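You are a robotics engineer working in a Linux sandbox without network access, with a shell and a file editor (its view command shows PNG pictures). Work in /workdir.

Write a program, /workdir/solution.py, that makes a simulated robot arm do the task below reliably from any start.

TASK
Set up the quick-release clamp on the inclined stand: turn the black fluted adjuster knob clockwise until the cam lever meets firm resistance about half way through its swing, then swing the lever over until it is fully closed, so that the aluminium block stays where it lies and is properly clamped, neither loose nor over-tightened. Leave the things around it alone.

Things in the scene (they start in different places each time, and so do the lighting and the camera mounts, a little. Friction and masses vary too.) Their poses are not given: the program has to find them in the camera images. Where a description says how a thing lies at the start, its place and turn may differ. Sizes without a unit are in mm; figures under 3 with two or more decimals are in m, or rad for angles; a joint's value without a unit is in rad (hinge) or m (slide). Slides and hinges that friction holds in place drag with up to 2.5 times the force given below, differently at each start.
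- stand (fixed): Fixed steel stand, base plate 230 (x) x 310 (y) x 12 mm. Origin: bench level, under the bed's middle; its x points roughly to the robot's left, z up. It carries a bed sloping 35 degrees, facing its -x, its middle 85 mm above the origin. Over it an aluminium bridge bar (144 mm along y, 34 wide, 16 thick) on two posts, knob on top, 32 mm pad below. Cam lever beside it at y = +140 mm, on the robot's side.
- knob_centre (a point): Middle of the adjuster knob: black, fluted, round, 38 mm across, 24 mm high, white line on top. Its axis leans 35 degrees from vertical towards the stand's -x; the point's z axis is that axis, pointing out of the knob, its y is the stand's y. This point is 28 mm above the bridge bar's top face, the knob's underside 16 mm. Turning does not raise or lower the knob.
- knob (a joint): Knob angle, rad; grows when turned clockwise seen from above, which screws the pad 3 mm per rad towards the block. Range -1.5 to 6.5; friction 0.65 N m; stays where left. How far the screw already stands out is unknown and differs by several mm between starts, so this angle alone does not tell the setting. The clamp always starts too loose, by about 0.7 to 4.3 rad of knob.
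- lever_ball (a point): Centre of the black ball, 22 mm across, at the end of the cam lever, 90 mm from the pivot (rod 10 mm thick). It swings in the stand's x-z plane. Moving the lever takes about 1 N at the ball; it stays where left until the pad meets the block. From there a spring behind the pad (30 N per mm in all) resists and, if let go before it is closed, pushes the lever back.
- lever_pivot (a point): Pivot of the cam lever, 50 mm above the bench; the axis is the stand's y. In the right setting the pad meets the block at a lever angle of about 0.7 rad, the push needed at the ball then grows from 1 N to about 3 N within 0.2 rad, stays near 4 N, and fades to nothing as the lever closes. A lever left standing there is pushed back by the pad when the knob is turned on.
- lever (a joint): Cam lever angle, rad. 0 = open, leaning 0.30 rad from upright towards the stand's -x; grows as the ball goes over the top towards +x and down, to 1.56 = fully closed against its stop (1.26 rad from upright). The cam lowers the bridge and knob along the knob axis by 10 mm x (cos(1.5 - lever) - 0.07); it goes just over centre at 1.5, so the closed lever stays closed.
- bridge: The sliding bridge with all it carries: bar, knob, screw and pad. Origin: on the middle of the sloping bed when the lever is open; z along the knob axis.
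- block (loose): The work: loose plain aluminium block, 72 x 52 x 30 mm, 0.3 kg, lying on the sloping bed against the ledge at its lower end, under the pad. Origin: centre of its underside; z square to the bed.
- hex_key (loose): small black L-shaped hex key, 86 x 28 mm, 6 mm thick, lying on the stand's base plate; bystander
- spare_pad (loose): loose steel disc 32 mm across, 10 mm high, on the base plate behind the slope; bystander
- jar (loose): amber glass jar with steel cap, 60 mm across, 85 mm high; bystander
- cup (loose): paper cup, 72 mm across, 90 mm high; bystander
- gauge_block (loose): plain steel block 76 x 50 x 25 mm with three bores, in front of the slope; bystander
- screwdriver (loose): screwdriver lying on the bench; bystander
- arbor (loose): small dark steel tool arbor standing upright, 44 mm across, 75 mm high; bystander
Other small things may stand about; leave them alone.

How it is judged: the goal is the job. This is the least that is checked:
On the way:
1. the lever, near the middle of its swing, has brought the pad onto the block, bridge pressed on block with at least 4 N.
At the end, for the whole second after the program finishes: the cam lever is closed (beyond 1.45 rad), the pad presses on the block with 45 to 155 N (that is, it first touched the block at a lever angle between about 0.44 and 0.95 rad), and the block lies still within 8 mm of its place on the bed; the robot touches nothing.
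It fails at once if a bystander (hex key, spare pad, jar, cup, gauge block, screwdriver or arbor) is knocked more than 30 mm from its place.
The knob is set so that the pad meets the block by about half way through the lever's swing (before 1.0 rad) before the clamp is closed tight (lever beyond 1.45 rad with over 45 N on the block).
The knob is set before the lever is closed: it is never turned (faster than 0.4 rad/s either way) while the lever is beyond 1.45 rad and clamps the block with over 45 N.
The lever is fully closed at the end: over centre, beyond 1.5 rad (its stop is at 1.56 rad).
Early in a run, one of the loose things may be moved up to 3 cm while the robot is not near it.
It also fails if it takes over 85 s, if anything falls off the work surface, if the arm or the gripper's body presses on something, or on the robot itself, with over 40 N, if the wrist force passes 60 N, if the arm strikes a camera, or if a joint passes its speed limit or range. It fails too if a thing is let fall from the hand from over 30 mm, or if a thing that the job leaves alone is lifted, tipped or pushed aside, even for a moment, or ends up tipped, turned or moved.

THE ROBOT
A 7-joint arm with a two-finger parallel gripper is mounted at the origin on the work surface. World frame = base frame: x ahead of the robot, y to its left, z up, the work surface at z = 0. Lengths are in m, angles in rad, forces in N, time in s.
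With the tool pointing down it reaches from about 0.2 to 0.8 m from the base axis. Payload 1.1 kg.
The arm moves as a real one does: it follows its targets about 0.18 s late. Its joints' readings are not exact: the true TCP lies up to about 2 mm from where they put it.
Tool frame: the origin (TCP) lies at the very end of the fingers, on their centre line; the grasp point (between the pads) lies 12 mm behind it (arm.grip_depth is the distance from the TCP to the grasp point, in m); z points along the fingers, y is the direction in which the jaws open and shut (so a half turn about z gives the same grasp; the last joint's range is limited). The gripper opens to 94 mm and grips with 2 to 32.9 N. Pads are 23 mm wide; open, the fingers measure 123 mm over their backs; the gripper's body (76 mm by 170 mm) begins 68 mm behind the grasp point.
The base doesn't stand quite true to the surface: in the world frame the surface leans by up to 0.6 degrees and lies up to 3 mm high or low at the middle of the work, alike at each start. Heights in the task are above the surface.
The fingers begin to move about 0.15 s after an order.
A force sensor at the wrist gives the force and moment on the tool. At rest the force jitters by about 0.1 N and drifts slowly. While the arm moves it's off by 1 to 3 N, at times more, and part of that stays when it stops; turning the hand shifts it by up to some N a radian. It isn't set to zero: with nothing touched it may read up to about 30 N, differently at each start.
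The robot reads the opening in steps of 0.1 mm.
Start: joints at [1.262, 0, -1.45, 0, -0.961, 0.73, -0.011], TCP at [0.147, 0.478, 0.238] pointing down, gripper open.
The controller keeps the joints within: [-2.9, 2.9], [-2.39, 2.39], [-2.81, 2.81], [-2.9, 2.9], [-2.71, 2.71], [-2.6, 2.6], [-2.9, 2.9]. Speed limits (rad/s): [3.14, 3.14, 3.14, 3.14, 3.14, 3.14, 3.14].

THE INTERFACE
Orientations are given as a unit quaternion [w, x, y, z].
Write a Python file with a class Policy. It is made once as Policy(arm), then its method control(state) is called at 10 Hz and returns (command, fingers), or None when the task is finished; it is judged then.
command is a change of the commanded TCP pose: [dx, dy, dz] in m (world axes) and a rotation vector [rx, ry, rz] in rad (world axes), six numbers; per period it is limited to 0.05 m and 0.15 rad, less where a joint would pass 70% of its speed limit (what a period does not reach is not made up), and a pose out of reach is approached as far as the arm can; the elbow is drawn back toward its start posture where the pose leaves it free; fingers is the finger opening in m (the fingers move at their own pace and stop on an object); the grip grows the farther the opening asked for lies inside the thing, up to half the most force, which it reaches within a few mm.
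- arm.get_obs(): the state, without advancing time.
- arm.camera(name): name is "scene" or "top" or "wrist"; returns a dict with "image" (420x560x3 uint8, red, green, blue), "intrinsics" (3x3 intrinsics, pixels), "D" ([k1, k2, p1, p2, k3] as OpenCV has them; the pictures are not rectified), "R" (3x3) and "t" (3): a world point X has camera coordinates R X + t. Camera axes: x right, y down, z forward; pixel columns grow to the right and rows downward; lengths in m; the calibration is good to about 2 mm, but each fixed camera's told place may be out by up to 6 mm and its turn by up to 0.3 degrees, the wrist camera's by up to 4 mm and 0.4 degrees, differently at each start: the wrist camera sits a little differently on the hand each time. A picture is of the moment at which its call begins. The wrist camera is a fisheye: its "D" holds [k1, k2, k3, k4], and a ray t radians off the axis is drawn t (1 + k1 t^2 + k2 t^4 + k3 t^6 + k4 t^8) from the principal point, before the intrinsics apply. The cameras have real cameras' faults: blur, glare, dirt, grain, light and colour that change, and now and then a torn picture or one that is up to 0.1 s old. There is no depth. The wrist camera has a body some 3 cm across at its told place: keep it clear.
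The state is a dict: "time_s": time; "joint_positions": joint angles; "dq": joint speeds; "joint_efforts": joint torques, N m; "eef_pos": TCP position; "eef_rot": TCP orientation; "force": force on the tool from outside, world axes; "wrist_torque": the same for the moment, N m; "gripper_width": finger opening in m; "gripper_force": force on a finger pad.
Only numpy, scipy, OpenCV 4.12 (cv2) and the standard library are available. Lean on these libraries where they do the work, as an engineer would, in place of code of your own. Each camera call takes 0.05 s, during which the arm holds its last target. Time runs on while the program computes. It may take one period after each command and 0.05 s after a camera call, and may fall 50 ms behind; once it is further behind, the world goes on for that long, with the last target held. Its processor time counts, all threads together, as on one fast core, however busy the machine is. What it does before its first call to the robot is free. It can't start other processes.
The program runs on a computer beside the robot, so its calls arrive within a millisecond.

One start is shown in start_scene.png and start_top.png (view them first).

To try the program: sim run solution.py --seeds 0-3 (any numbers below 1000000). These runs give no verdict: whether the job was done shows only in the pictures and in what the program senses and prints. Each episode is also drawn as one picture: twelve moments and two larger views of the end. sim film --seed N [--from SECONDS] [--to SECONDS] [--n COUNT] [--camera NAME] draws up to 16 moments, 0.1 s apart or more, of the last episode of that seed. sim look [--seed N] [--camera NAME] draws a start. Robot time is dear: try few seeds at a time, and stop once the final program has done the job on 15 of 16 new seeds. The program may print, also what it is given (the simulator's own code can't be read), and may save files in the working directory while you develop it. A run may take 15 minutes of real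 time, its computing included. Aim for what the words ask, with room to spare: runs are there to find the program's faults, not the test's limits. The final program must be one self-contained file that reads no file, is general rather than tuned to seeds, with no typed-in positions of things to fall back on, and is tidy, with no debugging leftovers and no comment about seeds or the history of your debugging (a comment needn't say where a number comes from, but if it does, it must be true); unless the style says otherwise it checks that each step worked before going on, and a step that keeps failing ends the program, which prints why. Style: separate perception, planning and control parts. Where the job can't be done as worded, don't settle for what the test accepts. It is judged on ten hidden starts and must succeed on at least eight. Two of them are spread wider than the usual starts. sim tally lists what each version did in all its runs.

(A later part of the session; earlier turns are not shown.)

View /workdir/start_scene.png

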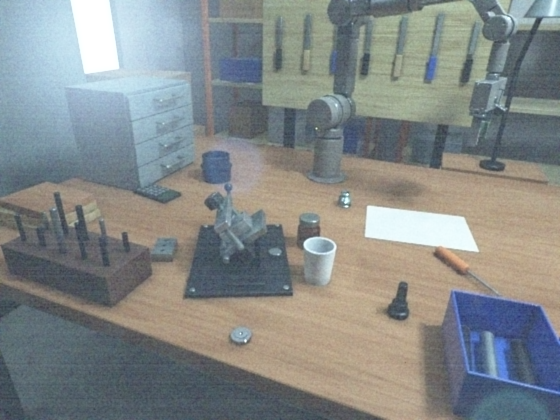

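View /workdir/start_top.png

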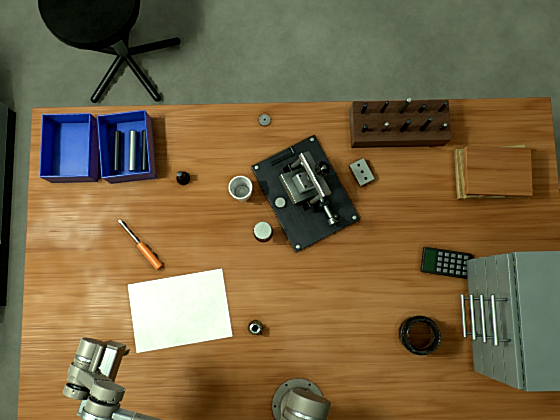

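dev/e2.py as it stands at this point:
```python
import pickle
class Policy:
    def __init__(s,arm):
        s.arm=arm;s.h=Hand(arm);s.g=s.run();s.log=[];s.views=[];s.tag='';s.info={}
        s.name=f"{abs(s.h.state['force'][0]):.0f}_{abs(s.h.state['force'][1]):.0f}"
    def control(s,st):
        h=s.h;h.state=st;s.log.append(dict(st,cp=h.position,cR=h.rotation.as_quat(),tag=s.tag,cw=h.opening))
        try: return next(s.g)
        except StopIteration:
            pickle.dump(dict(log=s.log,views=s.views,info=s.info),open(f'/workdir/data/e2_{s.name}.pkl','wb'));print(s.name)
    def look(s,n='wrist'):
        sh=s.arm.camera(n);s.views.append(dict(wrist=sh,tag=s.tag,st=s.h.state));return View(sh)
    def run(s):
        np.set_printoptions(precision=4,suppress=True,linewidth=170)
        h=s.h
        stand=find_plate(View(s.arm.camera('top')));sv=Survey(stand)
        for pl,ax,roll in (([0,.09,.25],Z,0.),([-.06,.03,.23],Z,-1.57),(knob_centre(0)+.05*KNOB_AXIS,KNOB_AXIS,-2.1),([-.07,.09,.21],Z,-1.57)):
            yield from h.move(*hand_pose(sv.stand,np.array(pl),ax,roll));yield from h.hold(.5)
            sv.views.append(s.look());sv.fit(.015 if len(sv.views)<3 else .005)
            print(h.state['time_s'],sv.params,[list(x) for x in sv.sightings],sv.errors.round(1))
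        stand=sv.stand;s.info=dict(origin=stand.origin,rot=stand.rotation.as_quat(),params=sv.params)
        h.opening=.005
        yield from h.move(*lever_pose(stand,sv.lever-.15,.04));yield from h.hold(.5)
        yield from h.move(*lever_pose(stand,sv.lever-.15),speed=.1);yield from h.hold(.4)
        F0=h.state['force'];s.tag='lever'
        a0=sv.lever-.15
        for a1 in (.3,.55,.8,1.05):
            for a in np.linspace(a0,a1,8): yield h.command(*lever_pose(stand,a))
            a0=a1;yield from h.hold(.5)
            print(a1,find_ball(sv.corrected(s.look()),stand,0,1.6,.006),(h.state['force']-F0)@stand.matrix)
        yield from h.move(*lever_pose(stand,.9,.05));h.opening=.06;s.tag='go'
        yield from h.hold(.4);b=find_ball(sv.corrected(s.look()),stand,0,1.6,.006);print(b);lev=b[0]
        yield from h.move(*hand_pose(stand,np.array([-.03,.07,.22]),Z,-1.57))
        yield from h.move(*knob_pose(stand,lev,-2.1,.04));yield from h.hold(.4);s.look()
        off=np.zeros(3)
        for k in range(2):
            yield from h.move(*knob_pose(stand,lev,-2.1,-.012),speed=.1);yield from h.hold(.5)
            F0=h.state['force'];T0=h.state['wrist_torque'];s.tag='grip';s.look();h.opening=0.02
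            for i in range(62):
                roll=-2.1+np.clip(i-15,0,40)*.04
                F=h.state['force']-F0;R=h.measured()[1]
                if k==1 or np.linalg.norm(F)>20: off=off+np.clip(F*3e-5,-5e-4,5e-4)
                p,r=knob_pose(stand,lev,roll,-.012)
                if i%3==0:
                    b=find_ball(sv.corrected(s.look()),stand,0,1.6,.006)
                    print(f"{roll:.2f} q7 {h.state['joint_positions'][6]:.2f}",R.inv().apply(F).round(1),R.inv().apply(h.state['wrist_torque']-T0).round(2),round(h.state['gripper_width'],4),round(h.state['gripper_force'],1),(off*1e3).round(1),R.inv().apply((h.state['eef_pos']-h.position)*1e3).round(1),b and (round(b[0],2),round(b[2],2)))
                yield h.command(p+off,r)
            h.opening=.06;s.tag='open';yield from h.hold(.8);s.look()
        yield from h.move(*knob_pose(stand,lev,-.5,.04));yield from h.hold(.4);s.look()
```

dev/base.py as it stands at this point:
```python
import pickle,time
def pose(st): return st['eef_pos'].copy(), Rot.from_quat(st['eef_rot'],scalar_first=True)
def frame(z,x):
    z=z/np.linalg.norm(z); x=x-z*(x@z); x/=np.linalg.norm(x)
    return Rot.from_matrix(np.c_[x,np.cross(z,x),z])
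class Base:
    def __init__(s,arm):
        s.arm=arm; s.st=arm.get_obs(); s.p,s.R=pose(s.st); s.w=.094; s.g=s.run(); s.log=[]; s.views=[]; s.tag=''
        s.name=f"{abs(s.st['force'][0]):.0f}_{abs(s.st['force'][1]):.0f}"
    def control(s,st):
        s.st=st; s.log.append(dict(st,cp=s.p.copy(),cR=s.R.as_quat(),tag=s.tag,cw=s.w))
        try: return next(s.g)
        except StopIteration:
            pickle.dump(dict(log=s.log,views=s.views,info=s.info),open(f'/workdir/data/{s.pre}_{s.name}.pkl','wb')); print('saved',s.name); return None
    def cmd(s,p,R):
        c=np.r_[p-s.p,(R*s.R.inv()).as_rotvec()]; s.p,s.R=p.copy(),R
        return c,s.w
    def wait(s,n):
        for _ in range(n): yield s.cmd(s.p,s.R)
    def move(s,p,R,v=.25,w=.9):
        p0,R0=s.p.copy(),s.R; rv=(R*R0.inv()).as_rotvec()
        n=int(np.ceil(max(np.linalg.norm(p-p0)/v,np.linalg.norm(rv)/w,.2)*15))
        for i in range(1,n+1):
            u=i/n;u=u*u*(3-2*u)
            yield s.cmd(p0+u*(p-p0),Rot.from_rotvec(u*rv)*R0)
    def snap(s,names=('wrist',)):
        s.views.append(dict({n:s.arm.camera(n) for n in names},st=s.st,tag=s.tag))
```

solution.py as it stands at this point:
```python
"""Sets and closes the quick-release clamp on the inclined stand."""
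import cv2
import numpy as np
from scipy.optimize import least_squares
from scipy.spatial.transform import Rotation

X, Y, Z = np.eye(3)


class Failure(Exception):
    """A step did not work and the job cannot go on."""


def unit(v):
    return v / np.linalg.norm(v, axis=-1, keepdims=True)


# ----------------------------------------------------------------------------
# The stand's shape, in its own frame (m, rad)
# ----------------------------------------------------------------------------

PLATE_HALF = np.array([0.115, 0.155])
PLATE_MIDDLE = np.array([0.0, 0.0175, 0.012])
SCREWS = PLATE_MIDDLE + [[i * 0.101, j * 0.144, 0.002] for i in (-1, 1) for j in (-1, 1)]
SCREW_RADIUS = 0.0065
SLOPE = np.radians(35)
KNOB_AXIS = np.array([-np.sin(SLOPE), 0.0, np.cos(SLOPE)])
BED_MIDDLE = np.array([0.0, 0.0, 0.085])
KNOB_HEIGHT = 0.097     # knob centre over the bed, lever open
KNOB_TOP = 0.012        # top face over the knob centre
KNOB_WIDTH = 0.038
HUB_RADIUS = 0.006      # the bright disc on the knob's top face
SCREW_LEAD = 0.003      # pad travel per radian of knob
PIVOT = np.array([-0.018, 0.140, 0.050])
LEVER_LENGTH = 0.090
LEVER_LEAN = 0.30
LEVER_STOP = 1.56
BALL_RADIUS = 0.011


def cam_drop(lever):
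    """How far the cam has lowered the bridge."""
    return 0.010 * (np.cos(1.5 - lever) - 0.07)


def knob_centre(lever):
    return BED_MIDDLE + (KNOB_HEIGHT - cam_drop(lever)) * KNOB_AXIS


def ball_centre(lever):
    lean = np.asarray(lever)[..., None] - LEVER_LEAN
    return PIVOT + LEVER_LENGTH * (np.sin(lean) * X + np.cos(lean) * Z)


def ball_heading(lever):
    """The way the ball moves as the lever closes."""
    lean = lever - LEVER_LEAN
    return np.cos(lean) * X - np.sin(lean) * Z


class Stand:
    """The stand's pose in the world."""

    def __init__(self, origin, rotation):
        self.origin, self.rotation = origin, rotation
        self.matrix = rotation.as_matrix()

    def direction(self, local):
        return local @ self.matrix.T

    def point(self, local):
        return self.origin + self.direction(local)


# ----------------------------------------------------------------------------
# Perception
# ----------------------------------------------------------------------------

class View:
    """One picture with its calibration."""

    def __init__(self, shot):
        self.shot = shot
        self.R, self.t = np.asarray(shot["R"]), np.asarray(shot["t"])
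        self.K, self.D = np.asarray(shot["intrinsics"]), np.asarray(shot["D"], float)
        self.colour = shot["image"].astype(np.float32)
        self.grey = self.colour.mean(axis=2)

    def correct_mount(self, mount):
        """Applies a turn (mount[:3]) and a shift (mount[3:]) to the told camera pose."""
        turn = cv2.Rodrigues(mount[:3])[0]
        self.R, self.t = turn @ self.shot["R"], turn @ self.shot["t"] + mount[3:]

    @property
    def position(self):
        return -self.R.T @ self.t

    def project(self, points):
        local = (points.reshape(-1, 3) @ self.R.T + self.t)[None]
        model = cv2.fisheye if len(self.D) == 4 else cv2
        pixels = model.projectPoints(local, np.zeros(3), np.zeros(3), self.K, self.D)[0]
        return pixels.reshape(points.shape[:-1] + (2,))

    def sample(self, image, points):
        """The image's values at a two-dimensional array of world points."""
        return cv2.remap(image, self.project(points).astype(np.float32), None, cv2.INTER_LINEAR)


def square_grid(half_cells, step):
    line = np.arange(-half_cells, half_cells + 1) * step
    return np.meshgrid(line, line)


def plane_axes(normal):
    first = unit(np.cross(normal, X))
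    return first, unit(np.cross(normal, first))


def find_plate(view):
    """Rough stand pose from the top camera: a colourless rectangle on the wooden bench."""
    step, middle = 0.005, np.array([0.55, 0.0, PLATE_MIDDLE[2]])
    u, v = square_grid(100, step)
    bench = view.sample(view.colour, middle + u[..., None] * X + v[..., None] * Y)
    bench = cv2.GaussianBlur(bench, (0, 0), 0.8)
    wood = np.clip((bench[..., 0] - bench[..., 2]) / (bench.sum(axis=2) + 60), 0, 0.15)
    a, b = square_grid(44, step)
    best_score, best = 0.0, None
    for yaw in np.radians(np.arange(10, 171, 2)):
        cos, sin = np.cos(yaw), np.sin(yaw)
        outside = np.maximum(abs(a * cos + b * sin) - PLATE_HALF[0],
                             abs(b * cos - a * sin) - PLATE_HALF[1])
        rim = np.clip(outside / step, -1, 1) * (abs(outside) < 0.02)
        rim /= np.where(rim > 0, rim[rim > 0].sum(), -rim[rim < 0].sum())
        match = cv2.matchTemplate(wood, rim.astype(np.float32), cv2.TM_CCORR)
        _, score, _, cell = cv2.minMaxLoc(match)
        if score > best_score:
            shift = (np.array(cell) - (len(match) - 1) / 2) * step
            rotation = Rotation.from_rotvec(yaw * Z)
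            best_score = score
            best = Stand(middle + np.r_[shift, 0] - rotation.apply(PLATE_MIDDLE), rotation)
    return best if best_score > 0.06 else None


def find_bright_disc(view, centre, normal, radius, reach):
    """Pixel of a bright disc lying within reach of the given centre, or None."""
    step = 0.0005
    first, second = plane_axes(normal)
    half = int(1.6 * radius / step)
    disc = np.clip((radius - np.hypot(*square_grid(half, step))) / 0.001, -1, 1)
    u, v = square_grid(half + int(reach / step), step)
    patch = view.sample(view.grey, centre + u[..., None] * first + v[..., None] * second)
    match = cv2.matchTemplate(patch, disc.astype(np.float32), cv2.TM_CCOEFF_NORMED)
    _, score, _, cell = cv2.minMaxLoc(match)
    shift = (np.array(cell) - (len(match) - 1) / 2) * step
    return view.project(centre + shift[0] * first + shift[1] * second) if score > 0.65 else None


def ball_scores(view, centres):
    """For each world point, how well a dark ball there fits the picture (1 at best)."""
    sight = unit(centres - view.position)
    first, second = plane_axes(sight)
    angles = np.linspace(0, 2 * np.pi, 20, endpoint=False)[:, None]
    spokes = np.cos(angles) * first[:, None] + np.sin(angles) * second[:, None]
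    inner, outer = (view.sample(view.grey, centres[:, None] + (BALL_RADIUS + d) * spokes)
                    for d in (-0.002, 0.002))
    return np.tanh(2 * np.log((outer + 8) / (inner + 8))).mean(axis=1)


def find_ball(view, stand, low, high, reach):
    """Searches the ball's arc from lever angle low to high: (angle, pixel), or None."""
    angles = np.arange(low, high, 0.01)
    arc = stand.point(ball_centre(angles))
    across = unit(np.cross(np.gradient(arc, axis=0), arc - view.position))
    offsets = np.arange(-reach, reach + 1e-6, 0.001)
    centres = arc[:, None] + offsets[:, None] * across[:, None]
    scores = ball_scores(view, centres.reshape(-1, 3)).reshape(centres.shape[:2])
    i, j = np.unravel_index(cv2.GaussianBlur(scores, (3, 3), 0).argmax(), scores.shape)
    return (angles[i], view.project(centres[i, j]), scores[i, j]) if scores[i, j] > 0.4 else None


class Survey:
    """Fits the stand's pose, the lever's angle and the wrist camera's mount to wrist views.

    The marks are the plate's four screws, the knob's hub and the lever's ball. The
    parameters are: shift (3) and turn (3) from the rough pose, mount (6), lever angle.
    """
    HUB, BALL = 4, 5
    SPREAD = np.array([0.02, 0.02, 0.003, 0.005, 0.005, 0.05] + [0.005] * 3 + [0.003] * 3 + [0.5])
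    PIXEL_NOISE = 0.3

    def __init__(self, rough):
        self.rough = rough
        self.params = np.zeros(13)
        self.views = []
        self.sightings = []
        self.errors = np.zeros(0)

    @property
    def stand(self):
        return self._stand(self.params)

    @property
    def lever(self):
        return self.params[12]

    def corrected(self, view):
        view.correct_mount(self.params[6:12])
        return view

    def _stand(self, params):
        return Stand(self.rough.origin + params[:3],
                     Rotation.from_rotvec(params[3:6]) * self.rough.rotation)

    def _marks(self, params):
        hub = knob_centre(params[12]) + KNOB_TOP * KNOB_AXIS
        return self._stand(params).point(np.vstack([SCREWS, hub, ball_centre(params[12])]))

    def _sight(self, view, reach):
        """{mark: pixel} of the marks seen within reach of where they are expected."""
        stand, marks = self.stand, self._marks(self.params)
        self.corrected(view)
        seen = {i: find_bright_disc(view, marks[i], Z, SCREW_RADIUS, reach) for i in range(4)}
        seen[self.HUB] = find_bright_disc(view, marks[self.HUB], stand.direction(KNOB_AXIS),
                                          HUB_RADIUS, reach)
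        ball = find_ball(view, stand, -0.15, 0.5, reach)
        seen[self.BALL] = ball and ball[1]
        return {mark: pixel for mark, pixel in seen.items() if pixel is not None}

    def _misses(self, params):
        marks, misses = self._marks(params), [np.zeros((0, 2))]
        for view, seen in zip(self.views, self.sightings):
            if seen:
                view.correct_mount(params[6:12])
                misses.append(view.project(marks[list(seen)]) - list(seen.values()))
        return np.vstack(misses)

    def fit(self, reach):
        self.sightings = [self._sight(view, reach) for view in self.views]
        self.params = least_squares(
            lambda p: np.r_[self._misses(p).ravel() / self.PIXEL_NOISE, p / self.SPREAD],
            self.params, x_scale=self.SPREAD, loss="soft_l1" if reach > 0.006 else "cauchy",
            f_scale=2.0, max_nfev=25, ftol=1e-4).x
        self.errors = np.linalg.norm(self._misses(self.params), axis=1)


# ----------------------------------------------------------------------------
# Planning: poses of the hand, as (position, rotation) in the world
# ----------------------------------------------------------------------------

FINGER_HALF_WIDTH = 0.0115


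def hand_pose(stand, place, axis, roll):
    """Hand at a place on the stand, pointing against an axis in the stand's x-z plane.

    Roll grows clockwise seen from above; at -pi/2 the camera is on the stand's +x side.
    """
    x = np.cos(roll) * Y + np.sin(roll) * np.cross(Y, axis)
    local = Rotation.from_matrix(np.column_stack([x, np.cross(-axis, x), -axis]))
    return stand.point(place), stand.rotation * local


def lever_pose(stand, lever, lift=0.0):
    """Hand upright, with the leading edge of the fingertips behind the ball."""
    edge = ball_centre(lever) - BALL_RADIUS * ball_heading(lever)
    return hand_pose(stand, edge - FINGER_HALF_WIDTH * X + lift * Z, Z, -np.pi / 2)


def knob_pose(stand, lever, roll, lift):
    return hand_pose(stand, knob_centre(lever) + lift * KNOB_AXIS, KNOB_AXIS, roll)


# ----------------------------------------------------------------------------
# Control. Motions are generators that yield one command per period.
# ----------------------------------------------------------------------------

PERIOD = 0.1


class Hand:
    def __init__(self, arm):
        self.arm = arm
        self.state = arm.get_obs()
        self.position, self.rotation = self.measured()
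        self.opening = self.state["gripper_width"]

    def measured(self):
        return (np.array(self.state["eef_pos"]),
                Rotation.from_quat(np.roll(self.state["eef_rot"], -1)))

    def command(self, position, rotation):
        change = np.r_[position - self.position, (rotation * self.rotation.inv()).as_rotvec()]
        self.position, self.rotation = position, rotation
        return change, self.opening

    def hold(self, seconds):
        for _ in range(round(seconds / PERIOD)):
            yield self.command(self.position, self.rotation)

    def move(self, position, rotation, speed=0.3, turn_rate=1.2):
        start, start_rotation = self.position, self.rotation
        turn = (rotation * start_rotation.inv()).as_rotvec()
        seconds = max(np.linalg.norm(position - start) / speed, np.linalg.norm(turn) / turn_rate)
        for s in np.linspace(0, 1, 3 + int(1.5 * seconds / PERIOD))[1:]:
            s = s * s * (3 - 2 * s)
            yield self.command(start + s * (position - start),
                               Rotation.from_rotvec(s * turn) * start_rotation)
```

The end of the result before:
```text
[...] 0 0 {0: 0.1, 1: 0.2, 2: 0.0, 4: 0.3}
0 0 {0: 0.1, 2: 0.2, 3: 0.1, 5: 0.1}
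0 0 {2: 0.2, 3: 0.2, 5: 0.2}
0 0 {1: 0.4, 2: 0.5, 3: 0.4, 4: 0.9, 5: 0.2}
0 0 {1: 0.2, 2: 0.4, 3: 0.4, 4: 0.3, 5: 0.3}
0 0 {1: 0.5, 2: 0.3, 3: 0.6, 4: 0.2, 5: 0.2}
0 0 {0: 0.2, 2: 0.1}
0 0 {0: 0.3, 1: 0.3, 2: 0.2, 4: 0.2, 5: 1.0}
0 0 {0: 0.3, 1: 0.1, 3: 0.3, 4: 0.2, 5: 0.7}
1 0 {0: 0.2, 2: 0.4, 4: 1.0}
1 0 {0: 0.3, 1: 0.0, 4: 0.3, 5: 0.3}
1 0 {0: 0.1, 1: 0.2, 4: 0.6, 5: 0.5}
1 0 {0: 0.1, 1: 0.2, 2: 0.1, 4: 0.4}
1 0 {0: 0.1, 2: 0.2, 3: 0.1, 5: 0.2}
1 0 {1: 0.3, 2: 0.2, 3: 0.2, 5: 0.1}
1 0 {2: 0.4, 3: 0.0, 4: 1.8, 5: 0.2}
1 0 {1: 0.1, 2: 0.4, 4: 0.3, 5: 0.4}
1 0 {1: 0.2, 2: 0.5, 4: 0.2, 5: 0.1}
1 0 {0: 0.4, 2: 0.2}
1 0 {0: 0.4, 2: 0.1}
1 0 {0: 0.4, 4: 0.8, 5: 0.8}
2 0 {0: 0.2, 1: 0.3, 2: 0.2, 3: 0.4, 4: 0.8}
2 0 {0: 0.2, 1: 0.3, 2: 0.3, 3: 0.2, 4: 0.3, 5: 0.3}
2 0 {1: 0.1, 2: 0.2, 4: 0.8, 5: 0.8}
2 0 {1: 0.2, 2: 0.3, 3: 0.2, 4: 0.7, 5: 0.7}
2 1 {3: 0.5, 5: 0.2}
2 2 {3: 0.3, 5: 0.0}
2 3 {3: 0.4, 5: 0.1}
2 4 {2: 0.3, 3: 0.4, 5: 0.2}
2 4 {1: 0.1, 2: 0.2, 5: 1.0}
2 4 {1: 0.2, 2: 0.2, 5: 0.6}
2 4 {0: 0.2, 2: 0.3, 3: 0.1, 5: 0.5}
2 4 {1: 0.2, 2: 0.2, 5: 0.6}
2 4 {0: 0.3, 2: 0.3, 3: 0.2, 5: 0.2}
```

```bash
cd /workdir; cat >> dev/ba2.py <<'E'
L=[]
for k,i in ((2,4),(2,6),(2,7),(2,9),(0,10),(0,11),(0,1),(0,6)):
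    v,g=runs[k]['V'][i];st,P,p=marks(x,k,g);v.correct_mount(p[6:12])
    u,w=square_grid(200,.00025)
    im=np.clip(v.sample(v.colour,st.point(np.array([-.03,.13,.05])+u[...,None]*X-w[...,None]*Y))*1.3,0,255).astype(np.uint8)
    cv2.line(im,(200,0),(200,400),(0,255,0));cv2.line(im,(0,160),(400,160),(0,255,0));L.append(im)
cv2.imwrite('pics/a.png',np.vstack([np.hstack(L[:4]),np.hstack(L[4:])])[...,::-1])
for K,G in((0,0),(1,0),(2,0),(2,4)):
    def rr(b):
        o2=[]
        for k,v,g,o in obs:
            if (k,g)==(K,G) and 5 in o:
                st,P,p=marks(x,k,g);v.correct_mount(p[6:12]);o2+=list(v.project(st.point(b))-o[5])
        return o2
    r=least_squares(rr,[0,.14,.13]);print(K,G,r.x,np.abs(r.fun).max())
E
python3 dev/ba2.py | tail -4
```

View /workdir/pics/a.png

```text
0 0 [-0.0337  0.1408  0.1387] 0.5335341331780228
1 0 [-0.045   0.1404  0.1381] 0.4781155720618244
2 0 [-0.0334  0.1415  0.1378] 0.2790428929874622
2 4 [0.0334 0.1391 0.1154] 0.6072280907650054
```

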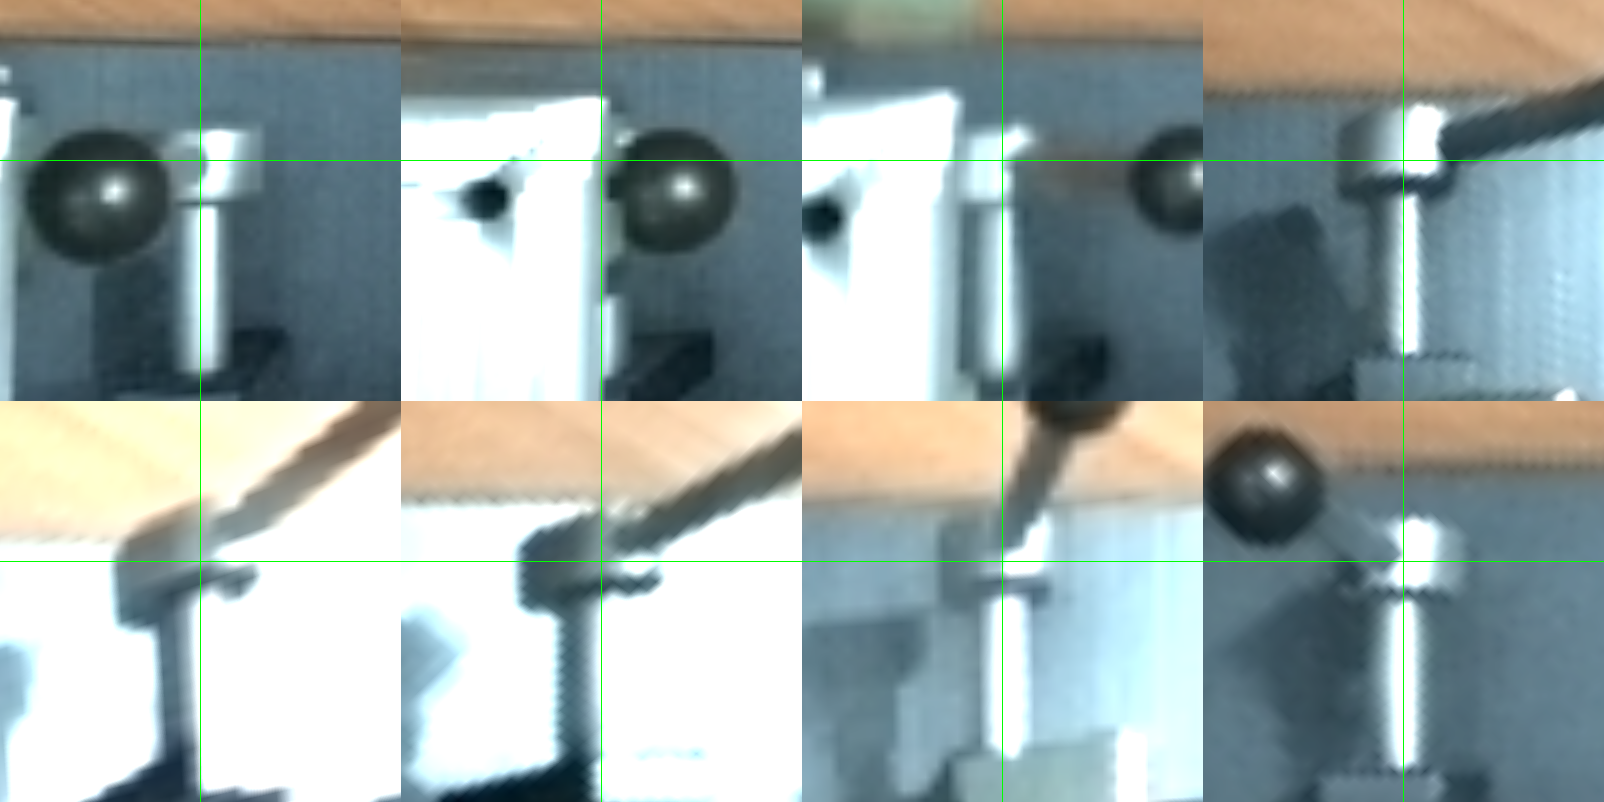

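```bash
cd /workdir; python3 - <<'E'
s=open('solution.py').read()
s=s.replace("[0.0, 0.0175, 0.012]","[0.0, 0.017, 0.012]").replace("j * 0.144, 0.002]","j * 0.144, 0.001]").replace("KNOB_HEIGHT = 0.097","KNOB_HEIGHT = 0.100").replace("KNOB_TOP = 0.012 ","KNOB_TOP = 0.013 ").replace("HUB_RADIUS = 0.006","HUB_RADIUS = 0.007").replace("[-0.018, 0.140","[-0.030, 0.140")
s=s.replace('''def ball_scores(''','''def find_hub(view, centre, normal, reach):
    """The middle of the grey disc on the black knob, on the plane of centre, or None."""
    first, second = plane_axes(normal)
    u, v = square_grid(int(reach / 0.0007), 0.0007)
    centres = (centre + u[..., None] * first + v[..., None] * second).reshape(-1, 3)
    scores = -rim_contrast(view, centres, np.tile(normal, (len(centres), 1)), HUB_RADIUS)
    scores = cv2.GaussianBlur(scores.reshape(u.shape), (0, 0), 1.0).ravel()
    return centres[scores.argmax()] if scores.max() > 0.4 else None


def find_knob_line(view, stand, lever):
    """The clockwise angle of the white line on the knob, or None."""
    axis = stand.direction(KNOB_AXIS)
    hub = find_hub(view, stand.point(knob_centre(lever) + KNOB_TOP * KNOB_AXIS), axis, 0.005)
    if hub is None:
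        return None
    angles = np.linspace(0, 2 * np.pi, 180, endpoint=False)[:, None]
    spokes = stand.direction(np.cos(angles) * Y + np.sin(angles) * np.cross(Y, KNOB_AXIS))
    radii = np.linspace(0.009, 0.015, 7)[:, None, None]
    light = np.median(view.sample(view.grey, hub + radii * spokes), axis=0)
    ridge = light - np.maximum(np.roll(light, 10), np.roll(light, -10))
    return angles[ridge.argmax(), 0] if ridge.max() > 10 else None


def ball_scores(''')
a=s.index('def ball_scores(');b=s.index('def find_ball(')
s=s[:a]+s[b:]
s=s.replace('def find_hub(','''def rim_contrast(view, centres, normals, radius):
    """For each disc, how much darker it is than its surround all the way round (-1 to 1)."""
    first, second = plane_axes(normals)
    angles = np.linspace(0, 2 * np.pi, 20, endpoint=False)[:, None]
    spokes = np.cos(angles) * first[:, None] + np.sin(angles) * second[:, None]
    inner, outer = (view.sample(view.grey, centres[:, None] + (radius + d) * spokes)
                    for d in (-0.002, 0.002))
    return np.tanh(2 * np.log((outer + 8) / (inner + 8))).mean(axis=1)


def find_hub(''')
s=s.replace("    scores = ball_scores(view, centres.reshape(-1, 3)).reshape(centres.shape[:2])","""    flat = centres.reshape(-1, 3)
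    scores = rim_contrast(view, flat, flat - view.position, BALL_RADIUS).reshape(centres.shape[:2])""")
s=s.replace("""        seen[self.HUB] = find_bright_disc(view, marks[self.HUB], stand.direction(KNOB_AXIS),
                                          HUB_RADIUS, reach)
""","""        hub = find_hub(view, marks[self.HUB], stand.direction(KNOB_AXIS), reach)
        seen[self.HUB] = None if hub is None else view.project(hub)
""").replace("-0.15, 0.5, reach","-0.15, 0.6, reach").replace("0.003, 0.005, 0.005, 0.05]","0.004, 0.008, 0.008, 0.05]")
open('solution.py','w').write(s)
E
cat > dev/eb.py <<'E'
import pickle
class Exp:
    def __init__(s,arm):
        s.arm=arm;s.h=Hand(arm);s.g=s.run();s.log=[];s.views=[];s.tag='';s.info={}
        s.name=f"{abs(s.h.state['force'][0]):.0f}_{abs(s.h.state['force'][1]):.0f}"
        np.set_printoptions(precision=4,suppress=True,linewidth=170)
    def control(s,st):
        h=s.h;h.state=st;s.log.append(dict(st,cp=h.position,cR=h.rotation.as_quat(),tag=s.tag,cw=h.opening))
        try: return next(s.g)
        except StopIteration:
            pickle.dump(dict(log=s.log,views=s.views,info=s.info),open(f'/workdir/data/{s.pre}_{s.name}.pkl','wb'));print(s.name)
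    def look(s,n='wrist'):
        sh=s.arm.camera(n);s.views.append(dict(wrist=sh,tag=s.tag,st=s.h.state));return View(sh)
    def survey(s):
        h=s.h
        stand=find_plate(View(s.arm.camera('top')));sv=s.sv=Survey(stand)
        for pl,ax,roll in (([0,.09,.25],Z,0.),([-.08,.03,.24],Z,-1.57),(knob_centre(0)+.065*KNOB_AXIS,KNOB_AXIS,-2.1)):
            yield from h.move(*hand_pose(sv.stand,np.array(pl),ax,roll));yield from h.hold(.5)
            sv.views.append(s.look());sv.fit(.015 if len(sv.views)<3 else .005)
        print(h.state['time_s'],sv.params,[list(x) for x in sv.sightings],sv.errors.round(1))
        s.stand=stand=sv.stand;s.info=dict(origin=stand.origin,rot=stand.rotation.as_quat(),params=sv.params);s.lev=sv.lever;s.k=None
    def knob(s,roll=-2.1):
        yield from s.h.move(*knob_pose(s.stand,s.lev,roll,.06));yield from s.h.hold(.4)
        v=s.sv.corrected(s.look());b=find_ball(v,s.stand,0,1.6,.004);s.lev=b[0]
        k=find_knob_line(v,s.stand,s.lev)
        print('### t %.1f lever %.2f knob'%(s.h.state['time_s'],s.lev),k,'turned',None if k is None or s.k is None else round((k-s.k+1)%6.283-1,2));s.k=k
    def show(s,roll,F0,T0,extra=''):
        h=s.h;R=h.measured()[1];st=h.state
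        print(f"{roll:.2f} q7 {st['joint_positions'][6]:.2f}",R.inv().apply(st['force']-F0).round(1),R.inv().apply(st['wrist_torque']-T0).round(2),round(st['gripper_width'],4),round(st['gripper_force'],1),R.inv().apply((st['eef_pos']-h.position)*1e3).round(1),extra)
    def release(s):
        h=s.h;R=h.measured()[1];T=h.state['wrist_torque'];return R,T
E
cat > dev/e3.py <<'E'
class Policy(Exp):
    pre='e3'
    def run(s):
        h=s.h;yield from s.survey();stand=s.stand;h.opening=.06
        yield from s.knob()
        for rate in (.1,.025):
            yield from h.move(*knob_pose(stand,s.lev,-2.1,-.014),speed=.12);yield from h.hold(.3)
            F0=h.state['force'];T0=h.state['wrist_torque'];h.opening=0.;off=np.zeros(3);n=int(1.5/rate)
            for i in range(n+10):
                roll=-2.1+np.clip(i-6,0,n)*rate
                off=off+np.clip((h.state['force']-F0)*3e-5,-5e-4,5e-4)
                p,r=knob_pose(stand,s.lev,roll,-.014)
                if i%(n//5)==0:s.show(roll,F0,T0)
                yield h.command(p+off,r)
            T=h.state['wrist_torque'];h.opening=.06;yield from h.hold(.4);print('released',h.rotation.inv().apply(T-h.state['wrist_torque']).round(2))
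            yield from s.knob()
        h.opening=.028;yield from h.move(*knob_pose(stand,s.lev,-2.1,.02));yield from h.hold(.4)
        F0=h.state['force'];T0=h.state['wrist_torque'];lift=.02;ax=stand.direction(KNOB_AXIS);roll=-2.1;go=False
        for i in range(150):
            f=(h.state['force']-F0)@ax;lift+=np.clip((f-42)*2e-5,-.0008,.0008)
            go=go or f>36
            if go:roll+=.05
            if i%4==0:s.show(roll,F0,T0,round(lift,4))
            yield h.command(*knob_pose(stand,s.lev,roll,lift))
            if roll>-.6:break
        yield from h.hold(.4);T=h.state['wrist_torque']
        yield from h.move(*knob_pose(stand,s.lev,roll,.03));yield from h.hold(.4);print('released',h.rotation.inv().apply(T-h.state['wrist_torque']).round(2))
        yield from s.knob()
E
cat solution.py dev/eb.py dev/e3.py > dev/run.py; sim run dev/run.py --seeds 0-2
```

```text
seed 0: stopped at 35.39 s: the force at the wrist passed 60 N (35.39 s, 0.34 s of it while the program computed)
  peaks (forces smoothed over 0.04 s; joint_speed as a share of its limit): {'wrist_N': 60.01, 'joint_speed': 0.4}
  printed:
    8.1917 [-0.0027 -0.0071  0.0034 -0.008   0.0049  0.0227 -0.0011 -0.0025 -0.0019  0.001   0.0015  0.0018  0.1379] [[0, 1, 2, 4, 5], [0, 1, 2, 4, 5], [1, 2, 4, 5]] [0.1 0.1 0.1 0.2 0.4 0.1 0.1 0.2 0.3 0.4 0.6 0.3 0.2 0.4]
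    ### t 8.8 lever 0.13 knob 1.7453292519943295 turned None
    -2.10 q7 -2.51 [0. 0. 0.] [0. 0. 0.] 0.06 0.0 [-0.9 -0.9 -1.5] 
    -2.10 q7 -2.51 [ 2.2 19.4 -3.1] [-3.64  0.62 -0.11] 0.038 10.0 [-0.9  0.1 -1.3] 
    -2.10 q7 -2.51 [ 0.9  9.7 -9.3] [-1.71  0.21 -0.02] 0.0377 16.5 [-1.  -0.8 -0.5] 
    -1.80 q7 -2.46 [ 7.5  9.3 -8.1] [-1.69  1.44 -0.59] 0.0377 16.4 [-0.3 -1.6  0.4] 
    -1.50 q7 -2.19 [ 3.4  4.1 -5. ] [-0.75  0.73 -0.63] 0.0377 16.4 [-1.  -1.8  1.7] 
    -1.20 q7 -1.89 [ 1.5 -0.1 -4.3] [-0.09  0.15 -0.65] 0.0377 16.4 [-1.5 -1.2  2.7] 
    -0.90 q7 -1.59 [ 0.3 -1.6 -2.7] [-0.04  0.03 -0.66] 0.0377 16.4 [-1.6 -0.2  3.6] 
    -0.60 q7 -1.29 [-0.3 -1.5  0.4] [ 0.03 -0.1  -0.68] 0.0377 16.4 [-1.9  0.9  3.7] 
    -0.60 q7 -1.05 [-0.6 -1.7 -0.2] [-0.09 -0.11 -0.68] 0.0377 16.4 [-1.3  1.6  3.7] 
    released [ 0.09  0.26 -0.62]
    ### t 15.6 lever 0.13 knob 1.7802358370342162 turned 0.03
    -2.10 q7 -2.51 [0. 0. 0.] [0. 0. 0.] 0.06 0.0 [-0.1  0.2 -0.7] 
    -1.95 q7 -2.44 [ 9.9 12.4 -6.5] [-2.26  1.69 -0.58] 0.0377 16.4 [ 0.4 -0.8  0.3] 
    -1.65 q7 -2.14 [ 6.1  2.2 -1.5] [-0.53  1.04 -0.66] 0.0377 16.4 [-2.9 -2.6  2. ] 
    -1.35 q7 -1.84 [-2.1 -3.5  8.2] [ 0.36 -0.45 -0.68] 0.0377 16.5 [-4.4  0.   0.5] 
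    -1.05 q7 -1.54 [ 0.4  4.4 -0.6] [-1.15  0.15 -0.59] 0.0377 16.4 [-0.4  1.8 -1. ] 
    -0.75 q7 -1.24 [ 9.3  7.2 -4.3] [-1.74  1.62 -0.77] 0.0376 16.5 [3.8 1.3 0.8] 
    released [-1.16  2.05 -0.64]
    ### t 26.8 lever 0.13 knob 2.4085543677521746 turned 0.63
    -2.10 q7 -2.50 [0. 0. 0.] [0. 0. 0.] 0.028 0.0 [0.2 0.2 0.2] 0.0192
    -2.10 q7 -2.50 [0.4 0.3 0. ] [-0.01  0.    0.01] 0.028 0.0 [-0.5 -0.4 -1.7] 0.016
    -2.10 q7 -2.50 [ 0.5  0.1 -0.1] [-0.01 -0.    0.02] 0.028 0.0 [-0.7 -0.7 -1.7] 0.0128
    -2.10 q7 -2.51 [ 0.4  0.  -0. ] [-0.01  0.01  0.02] 0.028 0.0 [-0.7 -0.7 -1.8] 0.0096
    -2.10 q7 -2.51 [ 0.3  1.3 -3.8] [-0.26 -0.04  0.02] 0.028 1.8 [-0.7 -0.7 -2.3] 0.0064
    -2.10 q7 -2.51 [ -1.1   4.1 -13.7] [-0.91 -0.27  0.04] 0.028 6.9 [-0.6 -0.8 -4.6] 0.0039
    -2.10 q7 -2.51 [ -1.8   5.8 -20.2] [-1.37 -0.43  0.06] 0.0281 10.2 [-0.6 -0.8 -6.5] 0.002
    -2.10 q7 -2.51 [ -1.9   5.9 -21.4] [-1.42 -0.5   0.07] 0.0281 10.8 [-0.6 -0.8 -6.9] 0.0003
    -2.10 q7 -2.51 [ -2.5   5.9 -22.2] [-1.43 -0.52  0.07] 0.0281 11.1 [-0.6 -0.8 -7.1] -0.0013
    -2.10 q7 -2.51 [ -2.5   6.2 -23.5] [-1.5  -0.58  0.06] 0.0281 11.7 [-0.5 -0.8 -7.4] -0.0028
    -2.10 q7 -2.51 [ -2.8   6.6 -25.1] [-1.59 -0.63  0.07] 0.0281 12.5 [-0.5 -0.9 -7.8] -0.0042
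    -2.10 q7 -2.51 [ -2.9   7.3 -28.2] [-1.77 -0.69  0.08] 0.0281 14.0 [-0.5 -0.9 -8.5] -0.0054
    -2.10 q7 -2.51 [ -3.6   8.4 -31.7] [-2.01 -0.78  0.1 ] 0.0281 15.8 [-0.5 -0.9 -9.4] -0.0064
    -2.10 q7 -2.51 [ -3.9   9.4 -34.5] [-2.2  -0.85  0.11] 0.0281 17.1 [ -0.5  -0.9 -10.1] -0.0071
    -2.05 q7 -2.51 [ -4.    9.7 -36.4] [-2.36 -0.88  0.11] 0.0281 18.1 [ -0.5  -1.  -10.7] -0.0076
    -1.85 q7 -2.40 [  2.1  12.5 -38.1] [-2.91  0.12 -0.39] 0.0282 19.7 [  1.2  -0.9 -11. ] -0.008
    -1.65 q7 -2.20 [ 10.9  14.8 -41.6] [-3.45  1.61 -0.68] 0.0282 21.5 [  3.9  -0.6 -11.2] -0.0081
    -1.45 q7 -2.00 [ 19.9  16.  -44.3] [-3.69  3.24 -0.85] 0.0282 23.2 [  6.4  -0.6 -11. ] -0.008
    -1.25 q7 -1.80 [ 22.9  14.4 -47.3] [-3.67  3.93 -0.97] 0.0282 24.7 [  6.7  -0.6 -10.9] -0.0076
    -1.05 q7 -1.60 [ 26.3  12.4 -47.9] [-3.29  4.56 -1.05] 0.0282 24.7 [  6.7  -0.5 -10.7] -0.0071
seed 1: stopped at 36.13 s: the force at the wrist passed 60 N (36.13 s, 0.11 s of it while the program computed)
  peaks (forces smoothed over 0.04 s; joint_speed as a share of its limit): {'wrist_N': 60.02, 'joint_speed': 0.37}
  printed:
    8.1583 [ 0.0055 -0.0166  0.0025 -0.0089  0.0078  0.0013 -0.0009 -0.0011 -0.0048 -0.0019  0.0013  0.0015  0.2628] [[0, 1, 2, 3, 4], [0, 1, 2, 3, 4, 5], [1, 2, 4, 5]] [0.1 0.1 0.1 0.1 0.1 0.2 0.  0.1 0.2 0.2 0.3 0.5 0.2 0.  0.1]
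    ### t 8.8 lever 0.26 knob 1.7453292519943295 turned None
    -2.10 q7 -2.80 [0. 0. 0.] [0. 0. 0.] 0.06 0.0 [-0.4 -0.8 -0.8] 
    -2.10 q7 -2.80 [ 1.1  1.9 -1.6] [-1.14  0.14 -0.01] 0.038 5.0 [-0.4 -0.5 -0.6] 
    -2.10 q7 -2.80 [-0.3  0.2 -1.3] [ 0.01 -0.05 -0.03] 0.0377 16.5 [-0.4 -0.4 -0.5] 
    -1.80 q7 -2.75 [ 1.3  0.6 -0.7] [ 0.02  0.06 -0.61] 0.0377 16.5 [-0.5 -0.5 -0.3] 
    -1.50 q7 -2.48 [ 5.8  2.9 -1.8] [-0.46  0.89 -0.67] 0.0377 16.4 [-0.  -0.3 -0.3] 
    -1.20 q7 -2.18 [-0.5 -2.6  1.7] [ 0.57 -0.23 -0.71] 0.0377 16.4 [-1.4 -0.2 -0.2] 
    -0.90 q7 -1.88 [ 4.6 -0.2  0.5] [ 0.13  0.43 -0.81] 0.0377 16.4 [-0.8  0.1 -0.1] 
    -0.60 q7 -1.58 [ 5.  -0.8 -0.1] [ 0.18  0.28 -0.85] 0.0377 16.4 [-0.8  0.4  0. ] 
    -0.60 q7 -1.35 [ 2.8  0.  -1.3] [ 0.06  0.09 -0.87] 0.0377 16.5 [-1.1  0.6  0.2] 
    released [ 0.3   0.05 -0.61]
    ### t 15.6 lever 0.26 knob 1.7453292519943295 turned 0.0
    -2.10 q7 -2.80 [0. 0. 0.] [0. 0. 0.] 0.06 0.0 [-0.4 -0.7 -0.8] 
    -1.95 q7 -2.72 [ 1.3  0.4 -0.6] [-0.03  0.16 -0.66] 0.0377 16.5 [-0.5 -0.4 -0.3] 
    -1.65 q7 -2.42 [ 6.9  5.7 -2.2] [-1.03  1.02 -0.7 ] 0.0377 16.4 [ 0.7 -0.6 -0.3] 
    -1.35 q7 -2.13 [ 8.1  4.7 -2.9] [-0.69  1.14 -0.8 ] 0.0377 16.5 [-1.7 -1.7  0.7] 
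    -1.05 q7 -1.83 [ 5.6  2.3 -2.6] [-0.29  0.76 -0.88] 0.0377 16.5 [-4.9 -1.3  1.6] 
    -0.75 q7 -1.53 [0.7 1.3 5.3] [-0.14 -0.13 -0.83] 0.0377 16.5 [-1.2  1.   0.7] 
    released [-0.65  0.99 -0.61]
    ### t 26.8 lever 0.26 knob 2.5830872929516078 turned 0.84
    -2.10 q7 -2.79 [0. 0. 0.] [0. 0. 0.] 0.028 0.0 [ 1.   0.  -1.8] 0.0192
    -2.10 q7 -2.79 [-0.3 -0.2 -0. ] [-0.02  0.01 -0.01] 0.028 0.0 [-0.3 -0.7 -1.9] 0.016
    -2.10 q7 -2.79 [ 0.3 -0.1 -0. ] [-0.    0.01 -0.01] 0.028 0.0 [-0.4 -0.7 -1.9] 0.0128
    -2.10 q7 -2.79 [-0.1  0.   0.1] [ 0.    0.02 -0.01] 0.028 0.0 [-0.4 -0.7 -1.8] 0.0096
    -2.10 q7 -2.79 [-1.1  0.3 -5.8] [-0.12 -0.19 -0.  ] 0.028 3.0 [-0.4 -0.7 -3.3] 0.0065
    -2.10 q7 -2.80 [ -2.3   0.9 -12.8] [-0.27 -0.44  0.01] 0.028 6.3 [-0.3 -0.7 -5.7] 0.004
    -2.10 q7 -2.80 [ -2.4   1.1 -15.1] [-0.29 -0.48  0.03] 0.028 7.5 [-0.3 -0.7 -6.8] 0.0018
    -2.10 q7 -2.80 [ -2.7   1.1 -16. ] [-0.32 -0.5   0.02] 0.028 8.0 [-0.3 -0.8 -7.2] -0.0003
    -2.10 q7 -2.80 [ -3.1   1.4 -18.5] [-0.36 -0.57  0.02] 0.028 9.2 [-0.2 -0.8 -7.9] -0.0023
    -2.10 q7 -2.80 [ -3.8   1.7 -22.7] [-0.44 -0.74  0.03] 0.028 11.3 [-0.1 -0.8 -9.6] -0.004
    -2.10 q7 -2.80 [ -4.5   1.8 -26.5] [-0.5  -0.87  0.05] 0.028 13.0 [ -0.1  -0.8 -11. ] -0.0053
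    -2.10 q7 -2.80 [ -5.1   2.1 -29.2] [-0.54 -0.99  0.06] 0.028 14.4 [ -0.1  -0.8 -12.1] -0.0064
    -2.10 q7 -2.80 [ -5.7   2.3 -31.6] [-0.6  -1.08  0.07] 0.028 15.5 [ -0.   -0.8 -13. ] -0.0073
    -2.10 q7 -2.80 [ -6.    2.4 -33.5] [-0.63 -1.15  0.06] 0.028 16.5 [  0.   -0.8 -13.8] -0.0081
    -2.10 q7 -2.80 [ -6.3   2.6 -35. ] [-0.65 -1.21  0.06] 0.028 17.2 [  0.   -0.8 -14.4] -0.0087
    -2.10 q7 -2.80 [ -6.6   2.6 -36.1] [-0.66 -1.26  0.08] 0.028 17.8 [  0.1  -0.8 -14.9] -0.0092
    -1.90 q7 -2.74 [ -0.7   3.9 -37.9] [-0.84 -0.31 -0.56] 0.0281 19.2 [  0.7  -0.7 -15.3] -0.0096
    -1.70 q7 -2.55 [  3.2   8.6 -40.4] [-1.54  0.3  -0.74] 0.0281 20.4 [  3.3   0.  -15.5] -0.0098
    -1.50 q7 -2.35 [ 11.8  11.7 -40.8] [-2.15  1.74 -0.84] 0.0281 20.9 [  5.6   0.2 -15.6] -0.01
    -1.30 q7 -2.15 [ 19.3  12.  -43.2] [-2.37  3.04 -0.94] 0.0281 22.3 [  8.    0.  -15.5] -0.0099
    -1.10 q7 -1.95 [ 26.8  10.1 -44.9] [-2.35  4.46 -1.01] 0.0281 23.2 [ 10.1  -0.4 -15.2] -0.0097
    -0.90 q7 -1.75 [ 33.2   8.3 -47.6] [-2.03  5.65 -1.  ] 0.0281 24.2 [ 12.1  -1.1 -14.8] -0.0093
seed 2: stopped at 37.08 s: the force at the wrist passed 60 N (37.08 s, 0.23 s of it while the program computed)
  peaks (forces smoothed over 0.04 s; joint_speed as a share of its limit): {'wrist_N': 60.03, 'joint_speed': 0.37}
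  printed:
    8.6 [-0.009  -0.0014  0.003  -0.0101  0.0047 -0.0013 -0.0014  0.0043 -0.0044  0.0005  0.0025  0.0023  0.0564] [[0, 1, 2, 3, 4], [0, 1, 2, 3, 4, 5], [1, 3, 4, 5]] [0.2 0.2 0.2 0.3 0.1 0.2 0.1 0.1 0.1 0.3 0.7 0.4 0.3 0.2 0.3]
    ### t 9.3 lever 0.06 knob 1.6755160819145565 turned None
    -2.10 q7 -2.86 [0. 0. 0.] [0. 0. 0.] 0.06 0.0 [-0.4 -0.8 -0.9] 
    -2.10 q7 -2.86 [ 0.9  7.6 -2.3] [-1.99  0.19 -0.02] 0.038 6.8 [-0.4 -0.4 -0.6] 
    -2.10 q7 -2.86 [-0.2  1.  -2.2] [-0.06 -0.05 -0.03] 0.0377 16.4 [-0.4 -0.4 -0.3] 
    -1.80 q7 -2.80 [ 3.1  2.3 -1.3] [-0.28  0.58 -0.57] 0.0377 16.4 [-0.1 -0.6 -0.1] 
    -1.50 q7 -2.53 [ 3.   3.7 -2.2] [-0.67  0.71 -0.62] 0.0377 16.4 [-1.1 -0.5 -0. ] 
    -1.20 q7 -2.24 [ 4.4  2.  -3.1] [-0.33  0.75 -0.65] 0.0377 16.4 [-0.9 -0.3  0.1] 
    -0.90 q7 -1.94 [ 2.1 -1.   0.6] [ 0.24  0.11 -0.65] 0.0377 16.4 [-1.6 -0.2  0. ] 
    -0.60 q7 -1.64 [ 0.9 -1.8  1.1] [ 0.44  0.22 -0.61] 0.0377 16.4 [-1.7  0.   0. ] 
    -0.60 q7 -1.40 [-2.5 -2.4  0.4] [ 0.44 -0.46 -0.58] 0.0377 16.5 [-2.   0.2 -0. ] 
    released [ 0.45 -0.73 -0.64]
    ### t 16.1 lever 0.06 knob 1.7802358370342162 turned 0.1
    -2.10 q7 -2.86 [0. 0. 0.] [0. 0. 0.] 0.06 0.0 [-0.4 -0.7 -0.8] 
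    -1.95 q7 -2.78 [ 1.5  0.5 -2.1] [-0.07  0.3  -0.66] 0.0377 16.4 [-0.6 -0.7 -0.2] 
    -1.65 q7 -2.48 [-1.8 -2.5  2.7] [ 0.55 -0.29 -0.68] 0.0377 16.4 [-0.7 -0.1 -0.4] 
    -1.35 q7 -2.18 [ 3.1  3.5 -0.9] [-0.56  0.63 -0.68] 0.0377 16.4 [-0.8 -0.4 -0.9] 
    -1.05 q7 -1.88 [-0.4 -1.8 -1.1] [ 0.41  0.03 -0.66] 0.0377 16.4 [-1.5 -0.5 -0.3] 
    -0.75 q7 -1.58 [-3.6 -2.   1.4] [ 0.5  -0.55 -0.63] 0.0377 16.4 [-0.3  0.5 -0.6] 
    released [ 0.03  0.04 -0.65]
    ### t 27.3 lever 0.06 knob 3.2114058236695664 turned 1.43
    -2.10 q7 -2.85 [0. 0. 0.] [0. 0. 0.] 0.028 0.0 [ 1.   0.2 -1.8] 0.0192
    -2.10 q7 -2.85 [ 0.1 -0.2 -0. ] [-0.  0.  0.] 0.028 0.0 [-0.3 -0.8 -1.8] 0.016
    -2.10 q7 -2.85 [ 0.1 -0.1 -0.1] [-0.    0.01  0.  ] 0.028 0.0 [-0.5 -0.7 -1.8] 0.0128
    -2.10 q7 -2.85 [ 0.1  0.3 -0. ] [0.   0.01 0.01] 0.028 0.0 [-0.4 -0.7 -1.8] 0.0096
    -2.10 q7 -2.85 [-1.2  0.8 -7.8] [-0.16 -0.21  0.03] 0.028 3.8 [-0.4 -0.7 -3.7] 0.0066
    -2.10 q7 -2.85 [ -2.2   1.4 -14. ] [-0.29 -0.39  0.04] 0.028 6.8 [-0.3 -0.7 -6. ] 0.0042
    -2.10 q7 -2.85 [ -2.6   1.5 -17.4] [-0.33 -0.5   0.05] 0.028 8.4 [-0.3 -0.7 -7.5] 0.0022
    -2.10 q7 -2.85 [ -2.3   1.3 -17.4] [-0.33 -0.51  0.04] 0.028 8.5 [-0.3 -0.7 -7.6] 0.0002
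    -2.10 q7 -2.85 [ -2.4   1.4 -18. ] [-0.36 -0.54  0.04] 0.028 8.9 [-0.3 -0.7 -7.8] -0.0018
    -2.10 q7 -2.86 [ -2.7   1.3 -19.6] [-0.37 -0.6   0.06] 0.028 9.6 [-0.2 -0.7 -8.3] -0.0036
    -2.10 q7 -2.86 [ -3.1   1.6 -21.2] [-0.4  -0.66  0.05] 0.028 10.5 [-0.2 -0.8 -9. ] -0.0053
    -2.10 q7 -2.86 [ -3.8   1.9 -24.3] [-0.47 -0.77  0.04] 0.028 11.9 [ -0.2  -0.8 -10. ] -0.0069
    -2.10 q7 -2.86 [ -4.6   2.2 -27.3] [-0.53 -0.95  0.08] 0.028 13.5 [ -0.1  -0.8 -11.3] -0.0081
    -2.10 q7 -2.86 [ -4.7   2.1 -30.1] [-0.57 -0.99  0.07] 0.028 14.9 [ -0.1  -0.8 -12.3] -0.0091
    -2.10 q7 -2.86 [ -5.1   2.4 -32.5] [-0.62 -1.06  0.07] 0.028 16.0 [ -0.   -0.8 -13.2] -0.01
    -2.10 q7 -2.86 [ -5.4   2.3 -34.3] [-0.64 -1.14  0.09] 0.028 16.8 [ -0.   -0.8 -13.9] -0.0107
    -2.10 q7 -2.86 [ -5.6   2.5 -35.7] [-0.68 -1.19  0.08] 0.028 17.6 [  0.1  -0.8 -14.4] -0.0112
    -1.95 q7 -2.83 [ -3.4   3.2 -37.4] [-0.76 -0.73 -0.38] 0.028 18.6 [  0.3  -0.8 -14.9] -0.0117
    -1.75 q7 -2.65 [  3.    7.7 -40.1] [-1.56  0.24 -0.65] 0.0281 20.2 [  2.9  -0.  -15.1] -0.0119
    -1.55 q7 -2.45 [  8.9   9.  -40.5] [-1.93  1.35 -0.72] 0.0281 20.9 [  5.3   0.3 -15.2] -0.0121
    -1.35 q7 -2.25 [ 16.6  11.  -41.3] [-2.31  2.87 -0.77] 0.0281 21.7 [  7.7   0.3 -15.2] -0.0121
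    -1.15 q7 -2.06 [ 26.5  11.1 -44. ] [-2.44  4.64 -0.81] 0.0281 22.7 [ 10.3  -0.2 -15.1] -0.012
    -0.95 q7 -1.86 [ 35.4   7.8 -45.4] [-2.11  6.23 -0.82] 0.0281 23.6 [ 12.5  -1.  -14.7] -0.0117
seed 0 drawn, picture: /workdir/pics/film_14_0.png
seed 1 drawn, picture: /workdir/pics/film_14_1.png
seed 2 drawn, picture: /workdir/pics/film_14_2.png
3 run
```

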